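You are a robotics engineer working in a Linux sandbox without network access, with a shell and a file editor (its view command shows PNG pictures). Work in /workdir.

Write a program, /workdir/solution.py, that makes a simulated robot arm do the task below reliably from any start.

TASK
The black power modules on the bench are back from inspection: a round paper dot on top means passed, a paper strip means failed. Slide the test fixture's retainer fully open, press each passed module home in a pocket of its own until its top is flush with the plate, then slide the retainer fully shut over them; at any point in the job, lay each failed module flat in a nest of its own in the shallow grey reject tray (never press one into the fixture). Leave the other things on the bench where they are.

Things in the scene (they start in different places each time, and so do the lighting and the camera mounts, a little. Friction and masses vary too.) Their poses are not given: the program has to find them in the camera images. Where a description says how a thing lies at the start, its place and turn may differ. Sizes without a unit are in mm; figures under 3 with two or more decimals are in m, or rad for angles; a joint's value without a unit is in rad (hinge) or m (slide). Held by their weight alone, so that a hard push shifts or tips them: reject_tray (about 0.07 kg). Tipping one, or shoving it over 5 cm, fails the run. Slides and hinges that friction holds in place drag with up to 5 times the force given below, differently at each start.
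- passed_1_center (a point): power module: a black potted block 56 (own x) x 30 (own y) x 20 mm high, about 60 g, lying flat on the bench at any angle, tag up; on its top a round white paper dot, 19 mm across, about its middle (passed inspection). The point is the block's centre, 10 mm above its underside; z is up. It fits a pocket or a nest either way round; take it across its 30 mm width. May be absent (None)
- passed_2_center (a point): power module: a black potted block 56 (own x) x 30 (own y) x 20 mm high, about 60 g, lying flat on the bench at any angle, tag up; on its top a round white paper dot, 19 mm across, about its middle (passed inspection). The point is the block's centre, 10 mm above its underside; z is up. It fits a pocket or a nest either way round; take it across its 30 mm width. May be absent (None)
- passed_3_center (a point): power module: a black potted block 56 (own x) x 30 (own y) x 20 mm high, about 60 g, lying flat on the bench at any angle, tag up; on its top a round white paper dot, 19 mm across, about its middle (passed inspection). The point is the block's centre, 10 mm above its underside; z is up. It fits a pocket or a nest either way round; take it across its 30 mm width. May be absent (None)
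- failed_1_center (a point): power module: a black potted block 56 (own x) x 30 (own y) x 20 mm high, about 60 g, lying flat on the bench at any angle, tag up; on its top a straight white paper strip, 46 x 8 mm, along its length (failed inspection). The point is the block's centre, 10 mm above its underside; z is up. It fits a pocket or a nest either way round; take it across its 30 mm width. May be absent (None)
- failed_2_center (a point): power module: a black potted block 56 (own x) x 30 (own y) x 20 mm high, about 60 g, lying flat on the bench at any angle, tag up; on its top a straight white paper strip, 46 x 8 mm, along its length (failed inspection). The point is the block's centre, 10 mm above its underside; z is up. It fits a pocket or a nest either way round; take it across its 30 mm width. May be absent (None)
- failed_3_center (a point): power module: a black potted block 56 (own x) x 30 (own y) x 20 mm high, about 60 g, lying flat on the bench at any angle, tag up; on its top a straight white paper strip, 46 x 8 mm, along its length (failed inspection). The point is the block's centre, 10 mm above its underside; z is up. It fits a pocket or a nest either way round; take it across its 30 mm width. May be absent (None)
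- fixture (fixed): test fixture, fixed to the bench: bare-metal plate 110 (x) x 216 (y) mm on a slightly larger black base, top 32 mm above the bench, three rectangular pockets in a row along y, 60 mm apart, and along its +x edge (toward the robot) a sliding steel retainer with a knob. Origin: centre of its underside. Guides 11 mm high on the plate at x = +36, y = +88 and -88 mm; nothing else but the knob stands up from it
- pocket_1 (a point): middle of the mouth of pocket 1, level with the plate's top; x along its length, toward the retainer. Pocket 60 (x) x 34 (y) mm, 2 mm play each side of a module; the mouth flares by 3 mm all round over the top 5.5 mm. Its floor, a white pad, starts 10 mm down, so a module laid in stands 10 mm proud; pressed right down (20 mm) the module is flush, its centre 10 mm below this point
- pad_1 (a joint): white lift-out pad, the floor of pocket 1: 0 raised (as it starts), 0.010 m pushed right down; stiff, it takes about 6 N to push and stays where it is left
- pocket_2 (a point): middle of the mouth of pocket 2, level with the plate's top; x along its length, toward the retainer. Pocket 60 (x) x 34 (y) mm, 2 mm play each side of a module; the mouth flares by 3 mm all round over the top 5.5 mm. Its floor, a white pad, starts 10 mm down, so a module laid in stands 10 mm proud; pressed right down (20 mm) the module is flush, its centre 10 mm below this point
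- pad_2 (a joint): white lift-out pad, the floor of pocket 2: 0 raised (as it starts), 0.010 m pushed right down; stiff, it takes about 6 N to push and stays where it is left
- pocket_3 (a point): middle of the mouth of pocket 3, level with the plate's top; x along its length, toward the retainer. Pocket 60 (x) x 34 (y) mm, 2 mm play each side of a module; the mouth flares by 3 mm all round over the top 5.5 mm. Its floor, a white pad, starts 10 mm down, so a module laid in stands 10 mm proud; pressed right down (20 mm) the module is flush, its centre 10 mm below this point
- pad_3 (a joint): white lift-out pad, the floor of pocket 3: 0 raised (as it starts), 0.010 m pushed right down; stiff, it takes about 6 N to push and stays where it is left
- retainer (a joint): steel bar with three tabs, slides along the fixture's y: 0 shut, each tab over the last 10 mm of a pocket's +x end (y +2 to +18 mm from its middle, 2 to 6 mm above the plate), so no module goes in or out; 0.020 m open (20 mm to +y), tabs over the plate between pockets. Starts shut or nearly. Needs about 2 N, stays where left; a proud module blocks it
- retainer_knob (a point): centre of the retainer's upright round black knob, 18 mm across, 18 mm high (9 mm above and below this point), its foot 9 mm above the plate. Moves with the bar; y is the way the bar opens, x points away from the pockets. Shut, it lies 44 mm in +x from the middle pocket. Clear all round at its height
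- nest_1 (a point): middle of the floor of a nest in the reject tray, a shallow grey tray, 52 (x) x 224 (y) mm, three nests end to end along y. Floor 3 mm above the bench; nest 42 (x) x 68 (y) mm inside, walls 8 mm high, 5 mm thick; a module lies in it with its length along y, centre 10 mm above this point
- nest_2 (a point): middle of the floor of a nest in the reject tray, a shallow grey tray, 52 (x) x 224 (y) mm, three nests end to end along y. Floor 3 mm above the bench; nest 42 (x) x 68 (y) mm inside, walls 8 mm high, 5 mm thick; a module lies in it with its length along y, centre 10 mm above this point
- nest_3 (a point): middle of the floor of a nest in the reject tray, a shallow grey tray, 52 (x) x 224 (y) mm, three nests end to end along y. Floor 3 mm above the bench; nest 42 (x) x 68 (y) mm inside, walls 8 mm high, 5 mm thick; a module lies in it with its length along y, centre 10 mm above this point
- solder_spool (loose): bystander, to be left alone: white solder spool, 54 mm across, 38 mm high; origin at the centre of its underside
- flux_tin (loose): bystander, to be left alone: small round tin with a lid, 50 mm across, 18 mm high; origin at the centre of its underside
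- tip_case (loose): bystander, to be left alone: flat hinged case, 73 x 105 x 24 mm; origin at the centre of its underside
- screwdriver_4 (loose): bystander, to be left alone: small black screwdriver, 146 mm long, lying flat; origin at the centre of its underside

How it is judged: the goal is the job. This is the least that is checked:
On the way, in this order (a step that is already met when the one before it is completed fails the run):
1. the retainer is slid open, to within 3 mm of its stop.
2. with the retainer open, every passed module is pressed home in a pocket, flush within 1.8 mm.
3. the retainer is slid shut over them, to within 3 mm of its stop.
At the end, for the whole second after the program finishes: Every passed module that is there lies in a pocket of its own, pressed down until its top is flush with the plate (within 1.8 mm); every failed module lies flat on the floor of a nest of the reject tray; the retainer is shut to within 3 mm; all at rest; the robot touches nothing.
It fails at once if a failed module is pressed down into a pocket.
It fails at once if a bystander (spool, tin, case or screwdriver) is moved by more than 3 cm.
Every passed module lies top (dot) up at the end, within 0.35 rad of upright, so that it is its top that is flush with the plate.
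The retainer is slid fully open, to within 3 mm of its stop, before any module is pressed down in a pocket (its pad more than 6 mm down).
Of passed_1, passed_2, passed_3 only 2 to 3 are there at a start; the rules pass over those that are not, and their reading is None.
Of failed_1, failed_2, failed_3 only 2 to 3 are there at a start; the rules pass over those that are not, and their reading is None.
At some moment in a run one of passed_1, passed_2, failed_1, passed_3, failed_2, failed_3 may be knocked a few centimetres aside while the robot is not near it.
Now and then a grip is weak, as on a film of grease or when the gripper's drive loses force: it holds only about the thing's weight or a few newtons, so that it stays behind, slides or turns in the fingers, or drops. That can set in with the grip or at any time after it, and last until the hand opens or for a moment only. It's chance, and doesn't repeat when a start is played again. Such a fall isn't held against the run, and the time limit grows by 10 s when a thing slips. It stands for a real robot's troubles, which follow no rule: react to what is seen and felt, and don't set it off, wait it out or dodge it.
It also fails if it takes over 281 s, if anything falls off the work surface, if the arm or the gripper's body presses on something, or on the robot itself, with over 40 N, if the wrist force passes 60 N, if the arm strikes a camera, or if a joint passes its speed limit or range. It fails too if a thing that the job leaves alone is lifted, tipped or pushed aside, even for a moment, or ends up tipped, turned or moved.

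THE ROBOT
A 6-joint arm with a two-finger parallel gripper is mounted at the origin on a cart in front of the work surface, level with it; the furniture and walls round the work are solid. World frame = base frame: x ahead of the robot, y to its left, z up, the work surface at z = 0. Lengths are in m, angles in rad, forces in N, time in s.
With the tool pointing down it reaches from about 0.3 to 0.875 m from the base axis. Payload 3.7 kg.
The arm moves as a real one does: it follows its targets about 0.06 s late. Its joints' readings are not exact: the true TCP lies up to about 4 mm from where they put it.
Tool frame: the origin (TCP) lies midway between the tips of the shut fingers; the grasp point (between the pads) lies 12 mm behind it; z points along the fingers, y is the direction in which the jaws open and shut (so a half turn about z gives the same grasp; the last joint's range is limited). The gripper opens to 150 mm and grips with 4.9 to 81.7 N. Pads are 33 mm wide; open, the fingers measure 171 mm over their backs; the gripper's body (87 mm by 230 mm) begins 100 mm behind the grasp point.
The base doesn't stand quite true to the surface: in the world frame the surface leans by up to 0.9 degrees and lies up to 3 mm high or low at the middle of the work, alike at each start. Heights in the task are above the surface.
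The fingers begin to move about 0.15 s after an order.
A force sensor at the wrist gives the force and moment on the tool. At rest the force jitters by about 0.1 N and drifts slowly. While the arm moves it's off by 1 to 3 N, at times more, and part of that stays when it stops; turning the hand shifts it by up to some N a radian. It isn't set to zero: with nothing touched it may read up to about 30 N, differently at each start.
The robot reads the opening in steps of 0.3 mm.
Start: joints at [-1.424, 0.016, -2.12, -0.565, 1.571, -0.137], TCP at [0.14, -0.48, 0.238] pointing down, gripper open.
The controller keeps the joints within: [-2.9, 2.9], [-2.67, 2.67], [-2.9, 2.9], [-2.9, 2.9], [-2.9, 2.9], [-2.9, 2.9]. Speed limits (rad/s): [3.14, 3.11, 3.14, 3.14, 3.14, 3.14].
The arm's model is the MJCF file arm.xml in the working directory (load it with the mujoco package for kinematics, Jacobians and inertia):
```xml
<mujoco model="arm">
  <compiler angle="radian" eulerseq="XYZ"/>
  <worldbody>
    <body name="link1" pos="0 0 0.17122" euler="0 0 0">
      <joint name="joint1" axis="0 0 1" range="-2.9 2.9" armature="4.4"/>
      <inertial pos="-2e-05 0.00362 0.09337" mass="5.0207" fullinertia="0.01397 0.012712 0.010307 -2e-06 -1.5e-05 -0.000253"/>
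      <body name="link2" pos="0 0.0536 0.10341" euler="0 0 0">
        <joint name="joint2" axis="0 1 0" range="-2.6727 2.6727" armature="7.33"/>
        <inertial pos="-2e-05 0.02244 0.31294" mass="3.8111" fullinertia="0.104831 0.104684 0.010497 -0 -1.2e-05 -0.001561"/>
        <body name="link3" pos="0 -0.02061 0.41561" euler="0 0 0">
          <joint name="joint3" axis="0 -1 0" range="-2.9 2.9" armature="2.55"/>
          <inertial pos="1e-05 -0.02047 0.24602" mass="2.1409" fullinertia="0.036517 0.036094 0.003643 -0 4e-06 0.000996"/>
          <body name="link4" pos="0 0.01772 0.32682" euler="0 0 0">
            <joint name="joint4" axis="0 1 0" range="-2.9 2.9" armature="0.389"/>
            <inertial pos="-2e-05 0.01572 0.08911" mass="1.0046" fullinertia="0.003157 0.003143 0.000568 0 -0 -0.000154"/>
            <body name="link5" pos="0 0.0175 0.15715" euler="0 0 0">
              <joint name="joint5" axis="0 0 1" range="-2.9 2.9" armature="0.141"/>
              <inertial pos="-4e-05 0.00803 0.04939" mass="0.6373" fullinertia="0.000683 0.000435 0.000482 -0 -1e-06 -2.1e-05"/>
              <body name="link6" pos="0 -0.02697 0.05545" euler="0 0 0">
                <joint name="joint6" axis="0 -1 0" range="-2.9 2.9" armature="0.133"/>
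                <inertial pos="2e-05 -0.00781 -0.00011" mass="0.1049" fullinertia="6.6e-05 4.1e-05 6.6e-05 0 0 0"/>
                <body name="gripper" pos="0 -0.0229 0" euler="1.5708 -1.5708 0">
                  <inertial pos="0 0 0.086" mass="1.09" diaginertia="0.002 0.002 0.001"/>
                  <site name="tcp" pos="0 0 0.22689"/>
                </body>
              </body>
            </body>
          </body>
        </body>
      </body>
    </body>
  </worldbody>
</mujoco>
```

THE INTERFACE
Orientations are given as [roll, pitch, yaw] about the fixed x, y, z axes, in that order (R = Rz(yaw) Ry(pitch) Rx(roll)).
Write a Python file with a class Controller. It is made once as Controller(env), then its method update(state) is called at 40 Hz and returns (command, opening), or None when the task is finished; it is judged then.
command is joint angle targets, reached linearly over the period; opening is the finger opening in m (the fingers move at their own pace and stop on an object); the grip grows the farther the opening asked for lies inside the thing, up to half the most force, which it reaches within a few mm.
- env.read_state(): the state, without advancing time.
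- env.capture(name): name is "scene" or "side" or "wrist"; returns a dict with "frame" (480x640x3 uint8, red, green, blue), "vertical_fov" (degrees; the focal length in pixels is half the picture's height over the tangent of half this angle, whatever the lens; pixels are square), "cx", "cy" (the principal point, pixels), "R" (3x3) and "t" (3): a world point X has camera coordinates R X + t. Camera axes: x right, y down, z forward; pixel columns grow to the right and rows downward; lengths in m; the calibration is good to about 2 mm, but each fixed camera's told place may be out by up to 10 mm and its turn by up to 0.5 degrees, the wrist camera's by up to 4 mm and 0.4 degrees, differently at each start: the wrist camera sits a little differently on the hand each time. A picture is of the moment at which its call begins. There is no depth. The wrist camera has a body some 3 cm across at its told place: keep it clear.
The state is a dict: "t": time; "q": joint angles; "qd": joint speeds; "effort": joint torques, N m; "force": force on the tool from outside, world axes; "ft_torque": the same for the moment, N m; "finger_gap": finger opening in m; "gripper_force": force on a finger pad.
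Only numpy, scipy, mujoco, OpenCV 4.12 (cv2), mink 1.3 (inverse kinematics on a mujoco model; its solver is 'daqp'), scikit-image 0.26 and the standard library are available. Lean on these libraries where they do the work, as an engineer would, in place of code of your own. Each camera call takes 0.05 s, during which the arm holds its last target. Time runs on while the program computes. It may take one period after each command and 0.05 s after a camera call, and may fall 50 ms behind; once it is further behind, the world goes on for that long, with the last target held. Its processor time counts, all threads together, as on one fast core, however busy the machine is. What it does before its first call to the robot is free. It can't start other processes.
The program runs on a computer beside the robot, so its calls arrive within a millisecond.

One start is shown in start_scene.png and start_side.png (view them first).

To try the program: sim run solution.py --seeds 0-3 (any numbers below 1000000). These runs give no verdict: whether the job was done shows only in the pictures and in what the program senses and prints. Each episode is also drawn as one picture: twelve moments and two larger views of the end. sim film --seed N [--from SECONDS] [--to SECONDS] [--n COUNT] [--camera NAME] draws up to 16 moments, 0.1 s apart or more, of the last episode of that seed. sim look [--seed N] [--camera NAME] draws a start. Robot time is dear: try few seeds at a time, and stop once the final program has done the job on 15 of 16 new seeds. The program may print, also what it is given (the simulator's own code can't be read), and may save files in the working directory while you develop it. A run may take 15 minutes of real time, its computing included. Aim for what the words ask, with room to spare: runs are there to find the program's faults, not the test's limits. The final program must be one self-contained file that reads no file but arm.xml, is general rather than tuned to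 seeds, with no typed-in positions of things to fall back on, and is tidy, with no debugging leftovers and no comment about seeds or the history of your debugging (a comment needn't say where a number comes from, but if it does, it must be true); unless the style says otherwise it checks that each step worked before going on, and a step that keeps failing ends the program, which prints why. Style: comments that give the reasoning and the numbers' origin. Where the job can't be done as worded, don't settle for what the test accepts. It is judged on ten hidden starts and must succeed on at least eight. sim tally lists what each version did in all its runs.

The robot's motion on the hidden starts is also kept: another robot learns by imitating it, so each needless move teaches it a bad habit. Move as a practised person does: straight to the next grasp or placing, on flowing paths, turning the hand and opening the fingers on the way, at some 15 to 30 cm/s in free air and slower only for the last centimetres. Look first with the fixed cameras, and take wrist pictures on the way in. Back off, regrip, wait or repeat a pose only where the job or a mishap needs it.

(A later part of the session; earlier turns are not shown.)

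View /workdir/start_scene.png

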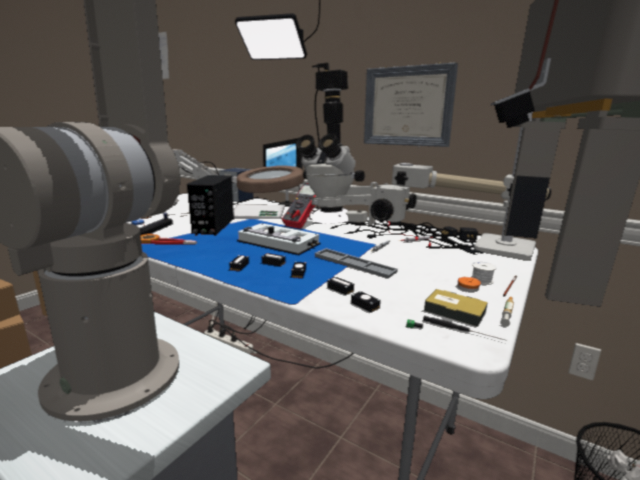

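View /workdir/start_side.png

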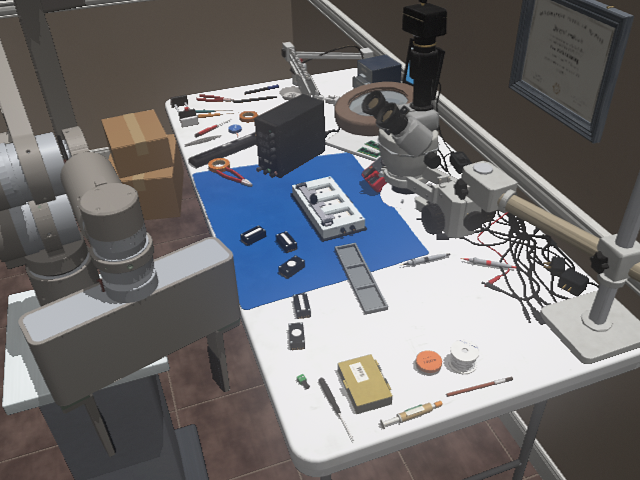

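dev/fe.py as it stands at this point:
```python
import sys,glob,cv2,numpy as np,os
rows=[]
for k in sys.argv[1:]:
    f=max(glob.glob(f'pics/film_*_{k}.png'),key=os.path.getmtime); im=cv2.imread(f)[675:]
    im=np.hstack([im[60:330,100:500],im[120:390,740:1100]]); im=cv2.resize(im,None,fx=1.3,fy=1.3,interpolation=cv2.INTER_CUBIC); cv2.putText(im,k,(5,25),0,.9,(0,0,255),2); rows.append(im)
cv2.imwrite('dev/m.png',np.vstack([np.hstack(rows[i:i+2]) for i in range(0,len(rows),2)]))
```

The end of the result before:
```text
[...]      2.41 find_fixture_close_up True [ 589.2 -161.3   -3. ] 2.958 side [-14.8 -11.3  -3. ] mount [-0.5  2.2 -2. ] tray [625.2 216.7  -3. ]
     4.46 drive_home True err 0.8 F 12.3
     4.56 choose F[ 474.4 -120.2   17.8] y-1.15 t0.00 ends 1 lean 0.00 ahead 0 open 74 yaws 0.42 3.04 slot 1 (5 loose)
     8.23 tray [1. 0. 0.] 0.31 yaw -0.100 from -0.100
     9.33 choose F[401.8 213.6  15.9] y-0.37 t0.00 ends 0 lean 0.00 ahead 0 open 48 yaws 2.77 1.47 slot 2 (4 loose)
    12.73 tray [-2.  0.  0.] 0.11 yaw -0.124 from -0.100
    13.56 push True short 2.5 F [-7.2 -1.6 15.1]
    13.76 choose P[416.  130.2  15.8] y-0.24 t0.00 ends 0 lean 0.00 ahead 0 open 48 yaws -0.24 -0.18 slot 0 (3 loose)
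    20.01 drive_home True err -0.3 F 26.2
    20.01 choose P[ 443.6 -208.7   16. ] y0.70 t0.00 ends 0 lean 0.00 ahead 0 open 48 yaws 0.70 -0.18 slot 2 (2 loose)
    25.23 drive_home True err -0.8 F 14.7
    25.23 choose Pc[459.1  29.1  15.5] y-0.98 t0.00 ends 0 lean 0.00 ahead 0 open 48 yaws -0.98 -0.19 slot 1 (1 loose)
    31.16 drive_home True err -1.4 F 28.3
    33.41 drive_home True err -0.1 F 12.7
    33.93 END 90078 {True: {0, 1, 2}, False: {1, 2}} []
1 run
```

```bash
cd /workdir && md5sum solution.py && sim run solution.py --seeds 43-46 | grep -v drawn
```

```text
0435842609161c83a51d598ff46fe241  solution.py
seed 43: ran (44.33 s, 0.13 s of it while the program computed)
  peaks (forces smoothed over 0.04 s; joint_speed as a share of its limit): {'wrist_N': 31.41, 'joint_speed': 0.79}
seed 44: ran (33.1 s, 0.15 s of it while the program computed)
  peaks (forces smoothed over 0.04 s; joint_speed as a share of its limit): {'wrist_N': 30.05, 'joint_speed': 0.78}
seed 45: ran (35.49 s, 0.19 s of it while the program computed)
  peaks (forces smoothed over 0.04 s; joint_speed as a share of its limit): {'wrist_N': 25.7, 'joint_speed': 0.62}
seed 46: ran (38.86 s, 0.11 s of it while the program computed)
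  peaks (forces smoothed over 0.04 s; joint_speed as a share of its limit): {'wrist_N': 24.79, 'joint_speed': 0.65}
4 run
```

```bash
cd /workdir && sim run solution.py --seeds 47-50 | grep -v drawn; python dev/fe.py 43 44 45 46 47 48 49 50
```

View /workdir/dev/m.png

```text
seed 47: ran (38.92 s, 0.27 s of it while the program computed)
  peaks (forces smoothed over 0.04 s; joint_speed as a share of its limit): {'wrist_N': 25.26, 'joint_speed': 0.83}
seed 48: ran (31.2 s, 0.45 s of it while the program computed)
  peaks (forces smoothed over 0.04 s; joint_speed as a share of its limit): {'wrist_N': 27.32, 'joint_speed': 0.72}
seed 49: ran (35.68 s, 0.12 s of it while the program computed)
  peaks (forces smoothed over 0.04 s; joint_speed as a share of its limit): {'wrist_N': 24.48, 'joint_speed': 0.81}
seed 50: ran (33.83 s, 0.08 s of it while the program computed)
  peaks (forces smoothed over 0.04 s; joint_speed as a share of its limit): {'wrist_N': 31.22, 'joint_speed': 0.7}
4 run
```

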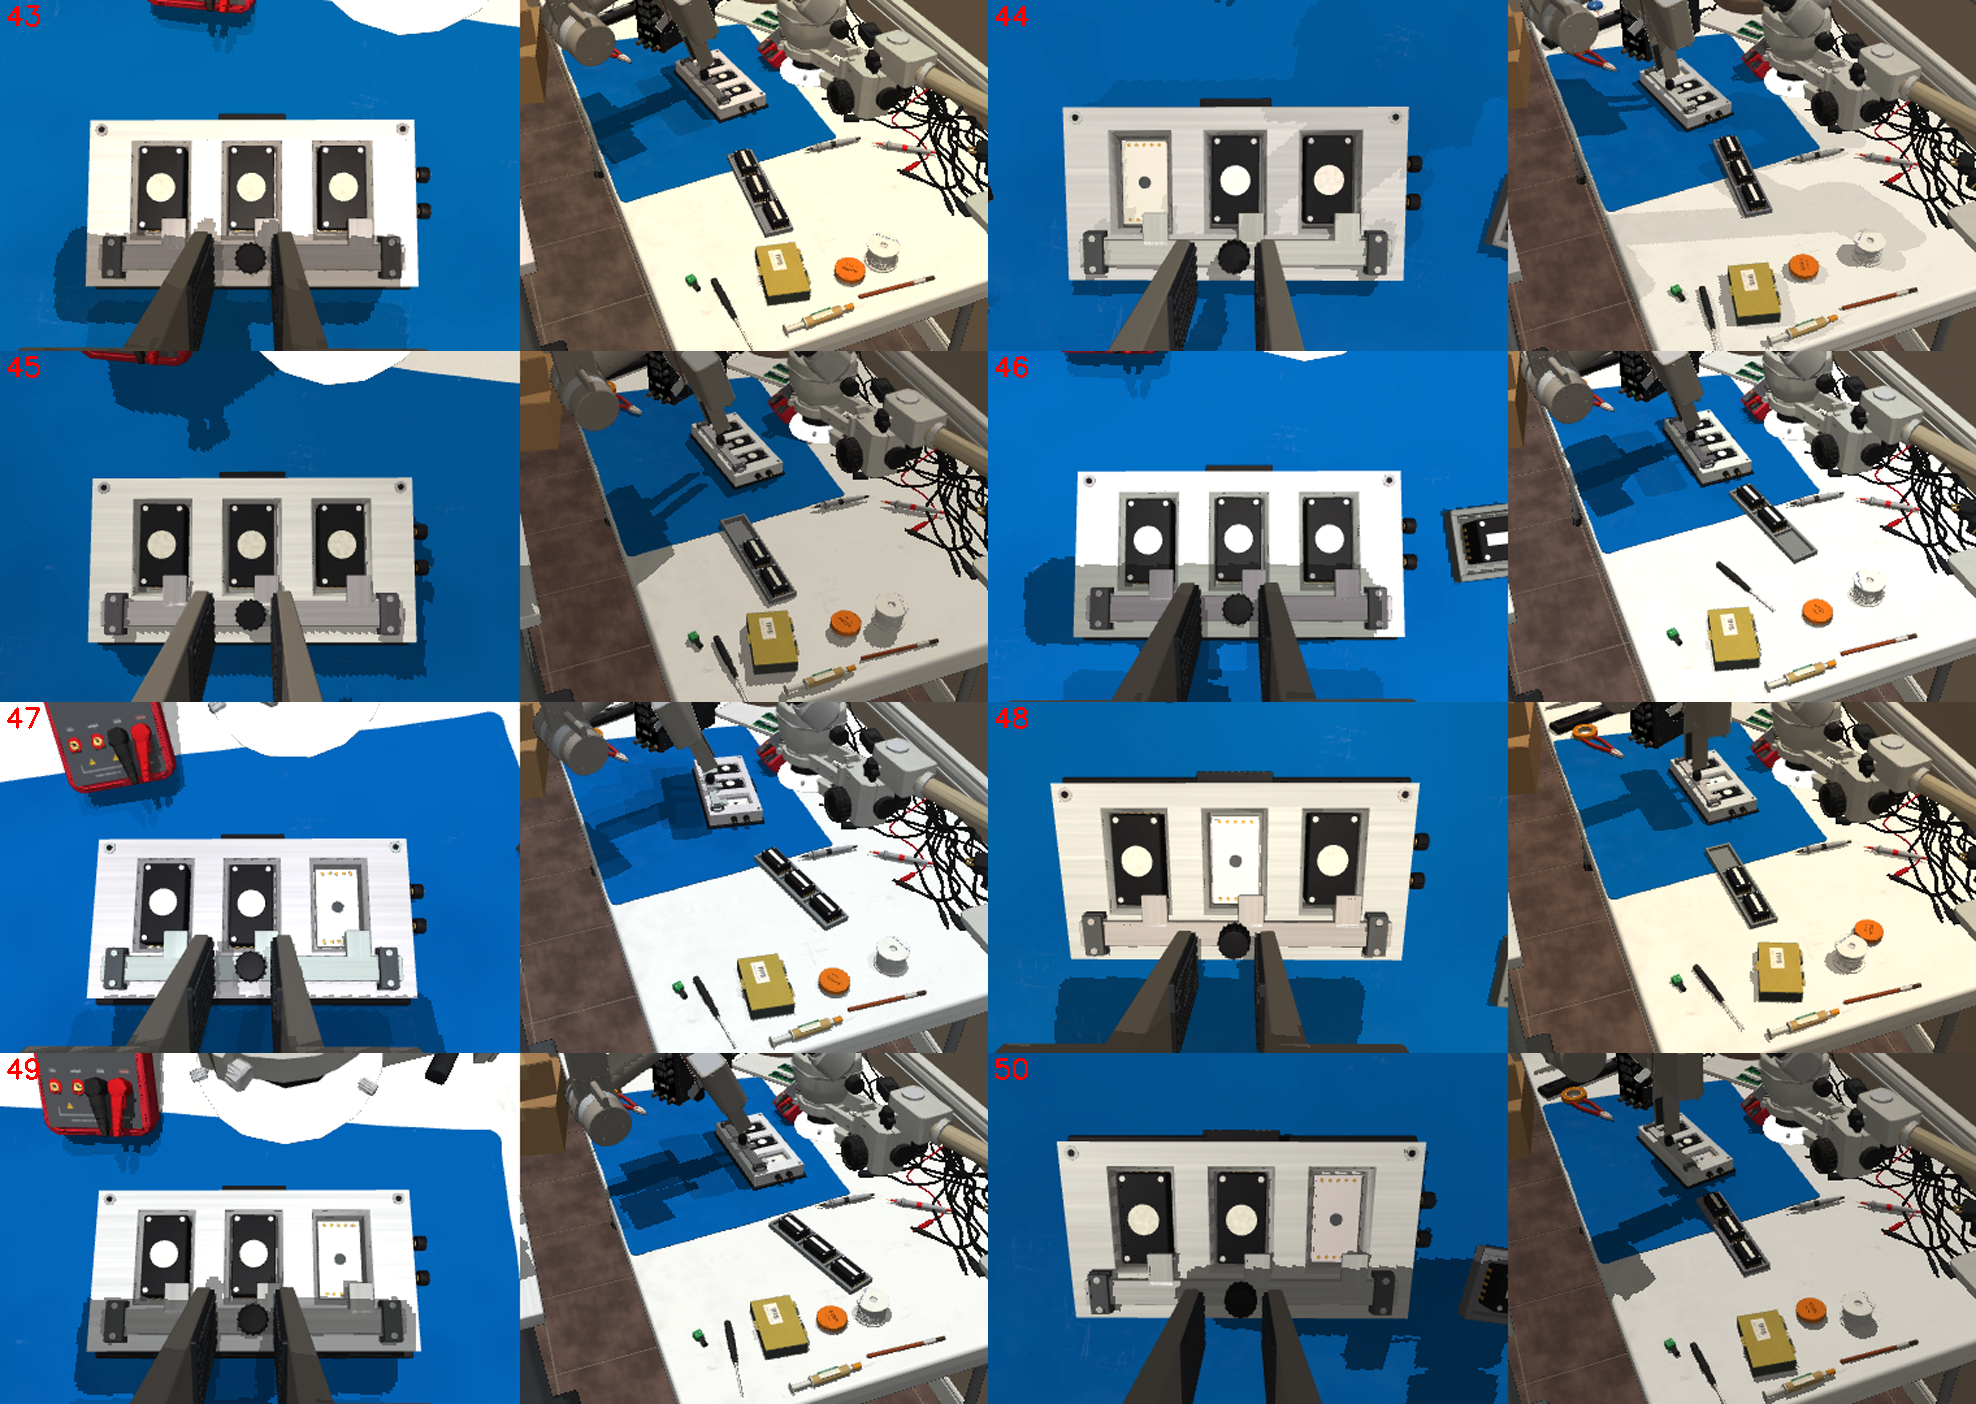

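```bash
cd /workdir && sim run solution.py --seeds 51-54 | grep -v drawn
```

```text
seed 51: ran (32.82 s, 0.1 s of it while the program computed)
  peaks (forces smoothed over 0.04 s; joint_speed as a share of its limit): {'wrist_N': 27.4, 'joint_speed': 0.73}
seed 52: ran (36.77 s, 0.24 s of it while the program computed)
  peaks (forces smoothed over 0.04 s; joint_speed as a share of its limit): {'wrist_N': 27.61, 'joint_speed': 0.8}
seed 53: ran (37.69 s, 0.12 s of it while the program computed)
  peaks (forces smoothed over 0.04 s; joint_speed as a share of its limit): {'wrist_N': 20.98, 'joint_speed': 0.83}
seed 54: ran (32.29 s, 0.29 s of it while the program computed)
  peaks (forces smoothed over 0.04 s; joint_speed as a share of its limit): {'wrist_N': 30.74, 'joint_speed': 0.74}
4 run
```

```bash
cd /workdir && sim run solution.py --seeds 55-58 | grep -v drawn; python dev/fe.py 51 52 53 54 55 56 57 58; sim tally | tail -14; md5sum solution.py
```

View /workdir/dev/m.png

```text
seed 55: ran (33.65 s, 0.3 s of it while the program computed)
  peaks (forces smoothed over 0.04 s; joint_speed as a share of its limit): {'wrist_N': 24.52, 'joint_speed': 0.82}
seed 56: ran (39.19 s, 0.27 s of it while the program computed)
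  peaks (forces smoothed over 0.04 s; joint_speed as a share of its limit): {'wrist_N': 28.02, 'joint_speed': 0.57}
seed 57: ran (45.67 s, 0.34 s of it while the program computed)
  peaks (forces smoothed over 0.04 s; joint_speed as a share of its limit): {'wrist_N': 25.84, 'joint_speed': 0.64}
seed 58: ran (36.37 s, 0.32 s of it while the program computed)
  peaks (forces smoothed over 0.04 s; joint_speed as a share of its limit): {'wrist_N': 25.24, 'joint_speed': 0.68}
4 run
versions 1-14: 56 runs
version 15, dev/dbg.py: 1 runs, on seeds 16; peak wrist force 22 N, highest fall 0 mm, largest shift of a thing to be left alone 0 mm
version 16, dev/probe2.py: 1 runs, on seeds 16; peak wrist force 2 N, highest fall 0 mm, largest shift of a thing to be left alone 0 mm
version 17, dev/dbg.py: 4 runs, on seeds 25-28; peak wrist force 31 N, highest fall 0 mm, largest shift of a thing to be left alone 0 mm
version 18, dev/dbg.py: 1 runs, on seeds 14; peak wrist force 28 N, highest fall 0 mm, largest shift of a thing to be left alone 0 mm
version 19, dev/dbgi.py: 2 runs, on seeds 29-30; peak wrist force 19 N, highest fall 13 mm, largest shift of a thing to be left alone 0 mm
version 20, dev/dbgi.py: 1 runs, on seeds 30; peak wrist force 19 N, highest fall 30 mm, largest shift of a thing to be left alone 0 mm
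version 21, solution.py: 4 runs, on seeds 31-34; peak wrist force 31 N, highest fall 0 mm, largest shift of a thing to be left alone 0 mm
version 22, dev/dbg.py: 1 runs, on seeds 31; peak wrist force 29 N, highest fall 0 mm, largest shift of a thing to be left alone 0 mm
version 23, solution.py: 8 runs, on seeds 35-42; peak wrist force 31 N, highest fall 0 mm, largest shift of a thing to be left alone 0 mm
version 24, dev/probe2.py: 1 runs, on seeds 16; peak wrist force 6 N, highest fall 0 mm, largest shift of a thing to be left alone 0 mm
version 25, dev/dbg.py: 1 runs, on seeds 40; peak wrist force 30 N, highest fall 0 mm, largest shift of a thing to be left alone 0 mm
version 26, solution.py as it stands: 16 runs, on seeds 43-58; peak wrist force 31 N, highest fall 0 mm, largest shift of a thing to be left alone 0 mm
0435842609161c83a51d598ff46fe241  solution.py
```

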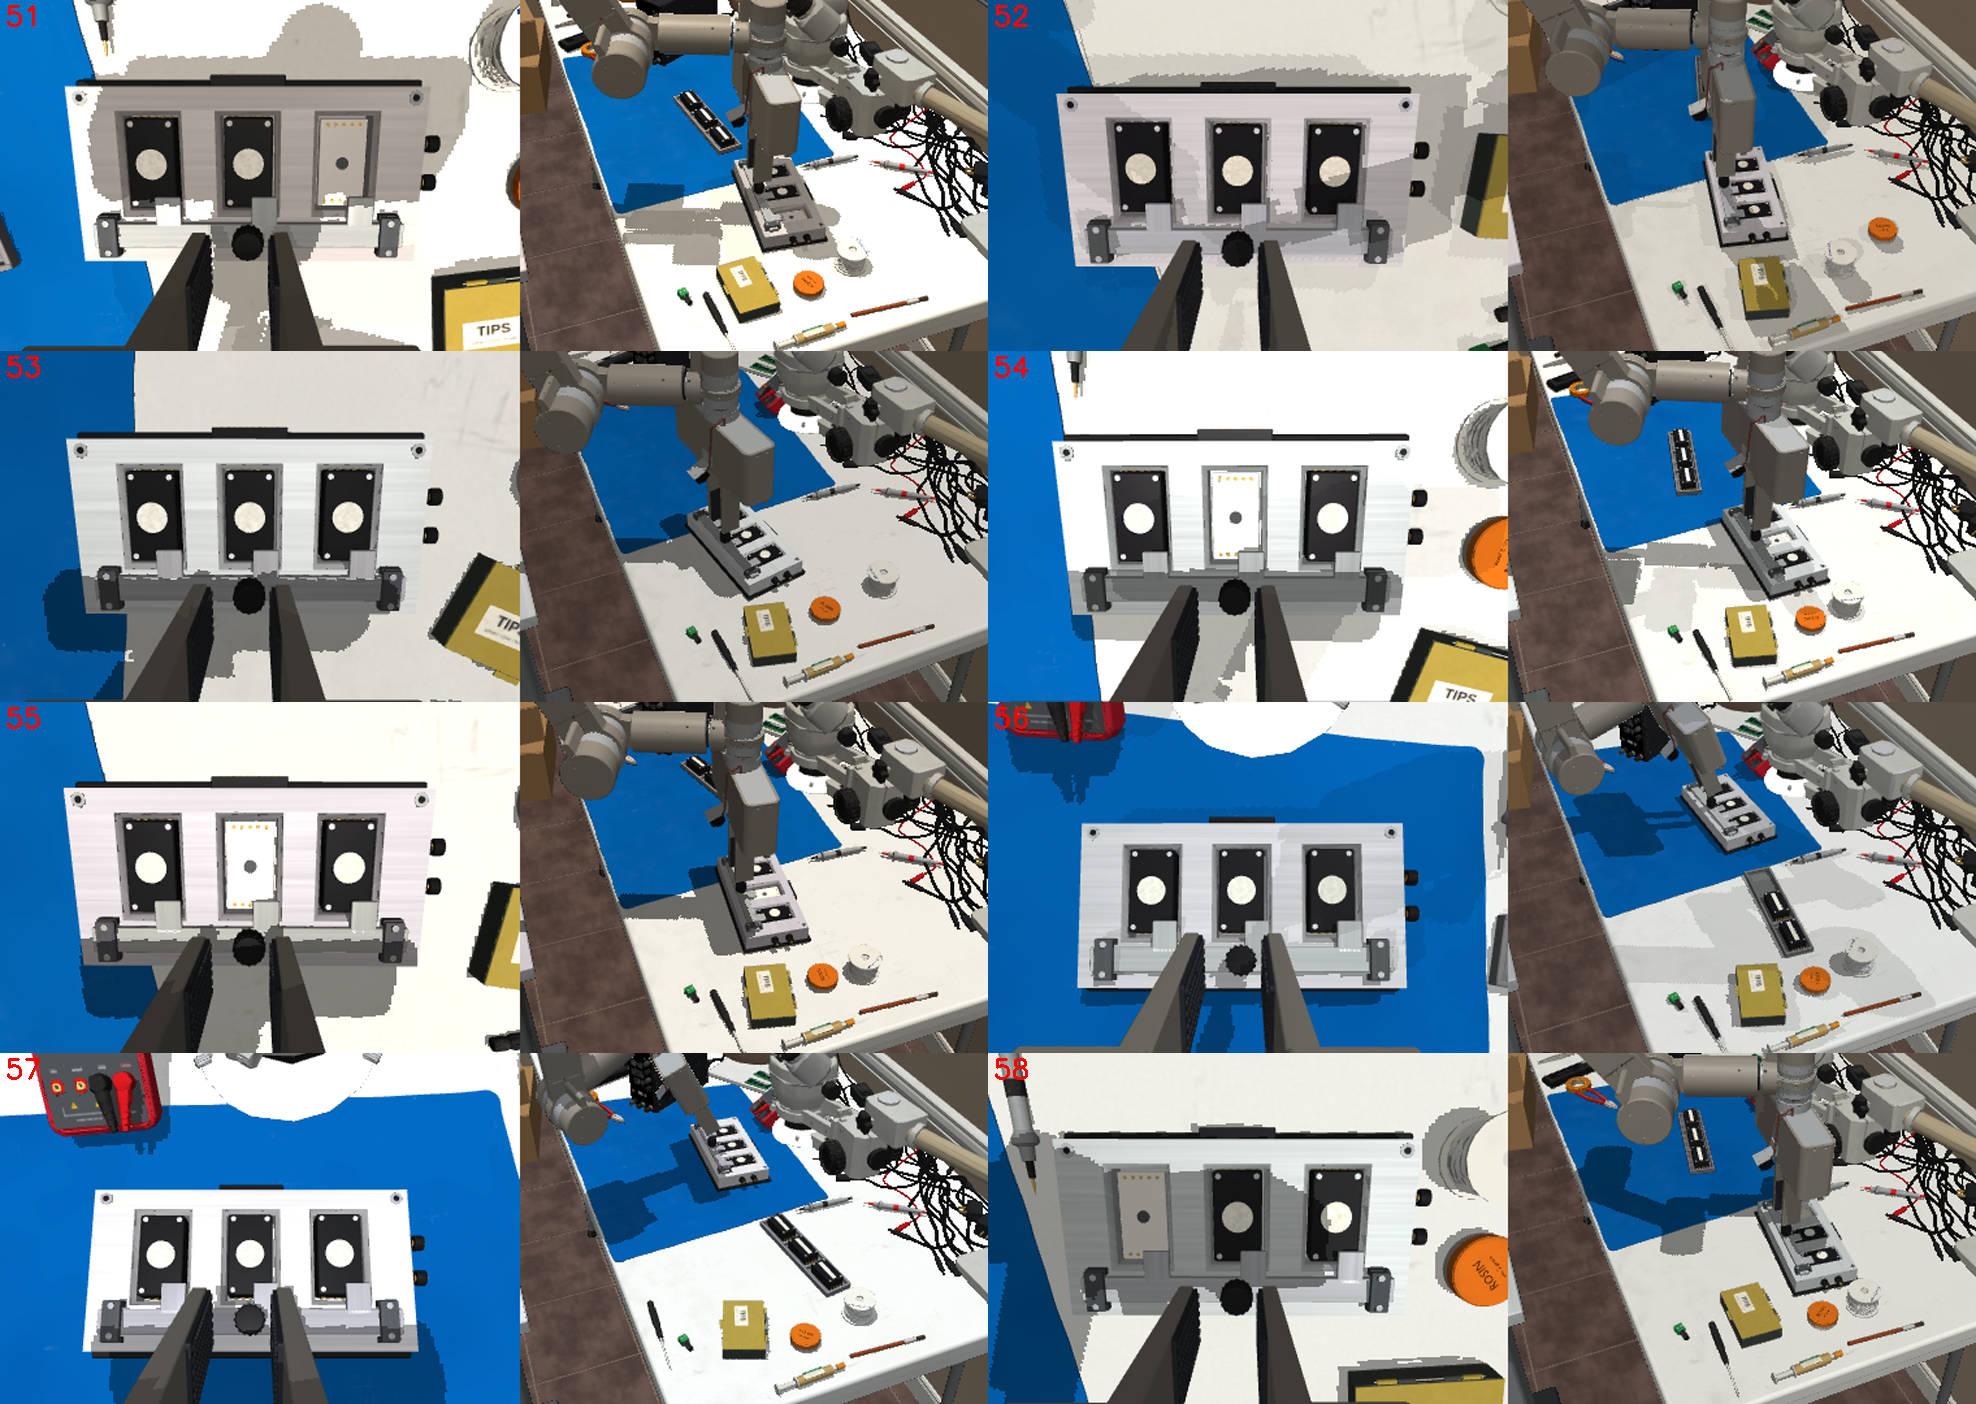

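```bash
cd /workdir && for s in 52 53 55; do sim film --seed $s --from 18 --to 28 --n 6 --camera side; done; python - <<'E'
import glob,os,cv2,numpy as np
ims=[cv2.imread(max(glob.glob(f'/workdir/pics/part_*_{s}.png'),key=os.path.getmtime)) for s in (52,53,55)]
print([i.shape for i in ims]); cv2.imwrite('/workdir/dev/m.png',np.vstack(ims))
E
grep -n -i -E "seed|debug|todo|pickle|open\(" solution.py
```

View /workdir/dev/m.png

```text
picture: /workdir/pics/part_2_52.png
picture: /workdir/pics/part_3_53.png
picture: /workdir/pics/part_4_55.png
[(600, 1200, 3), (600, 1200, 3), (600, 1200, 3)]
```

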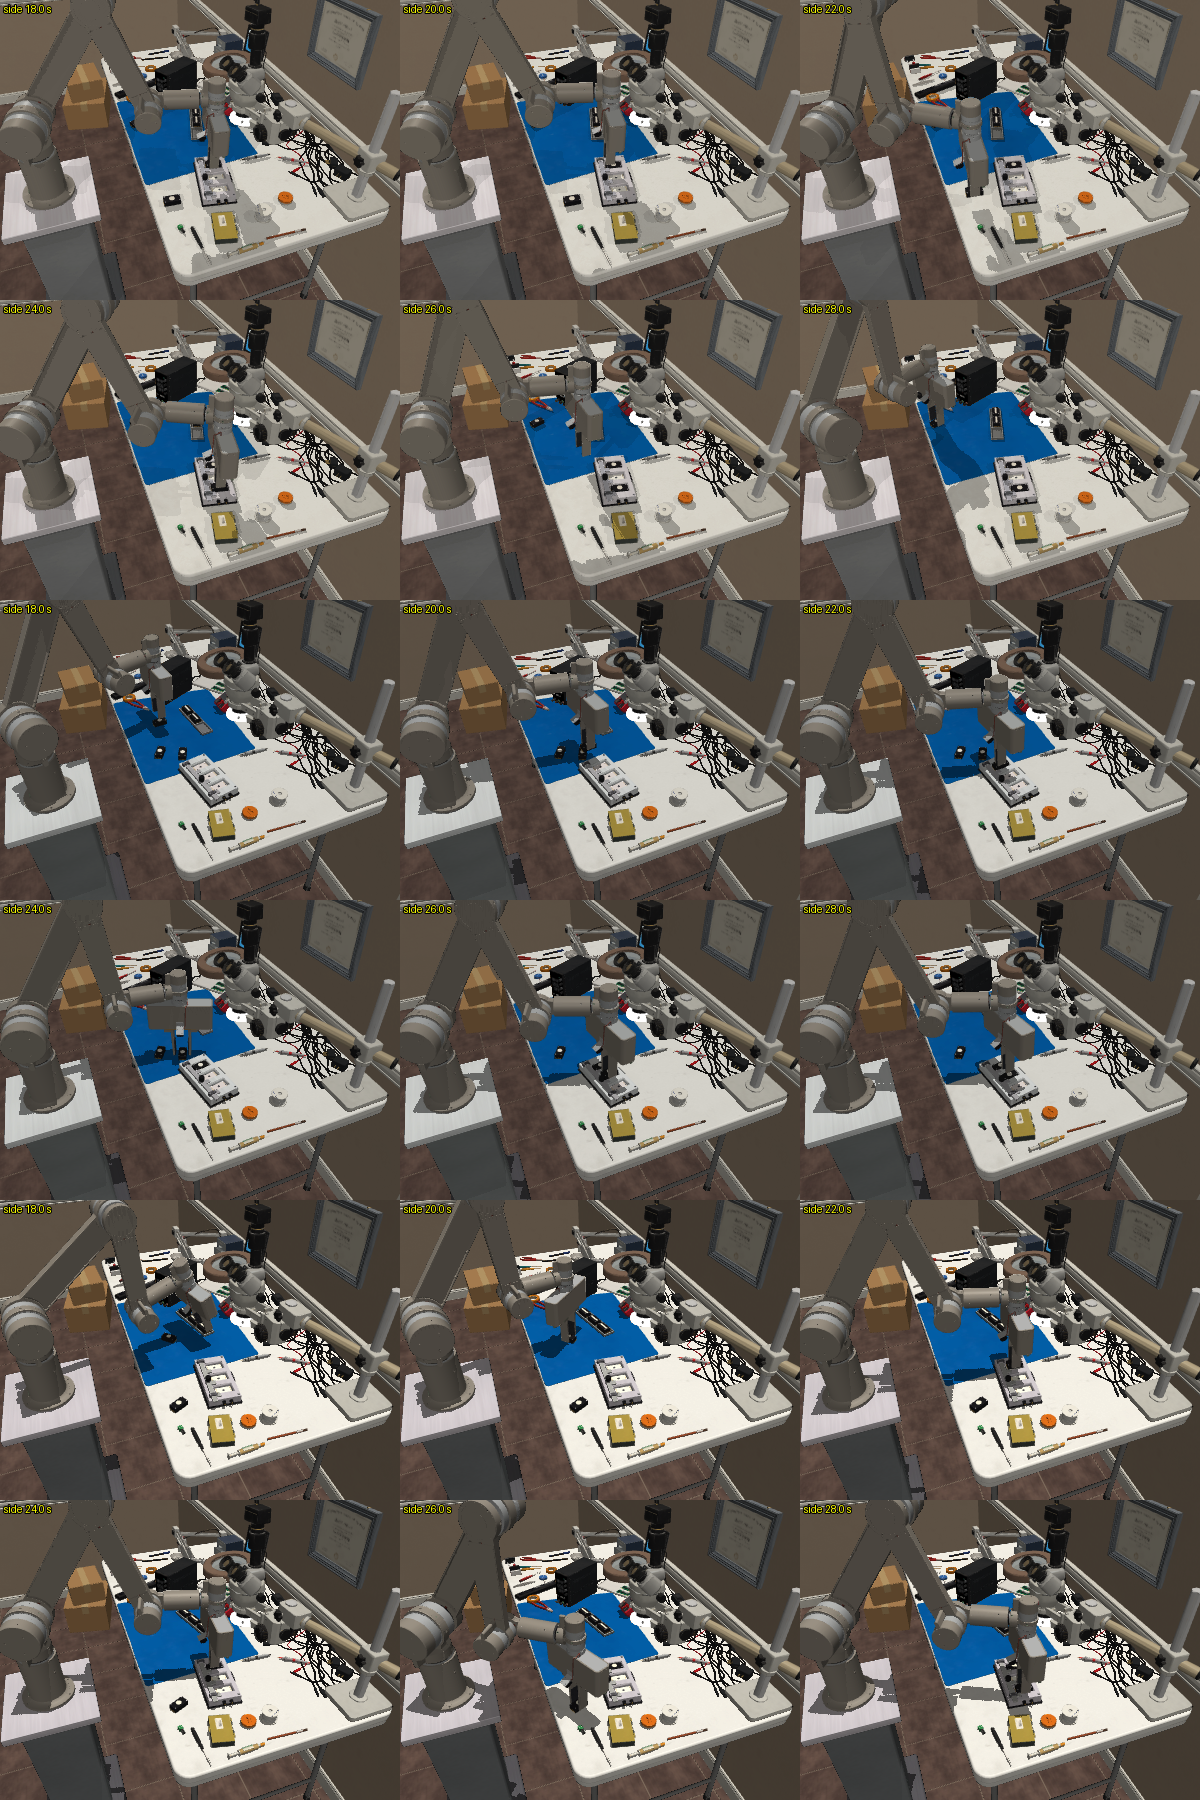

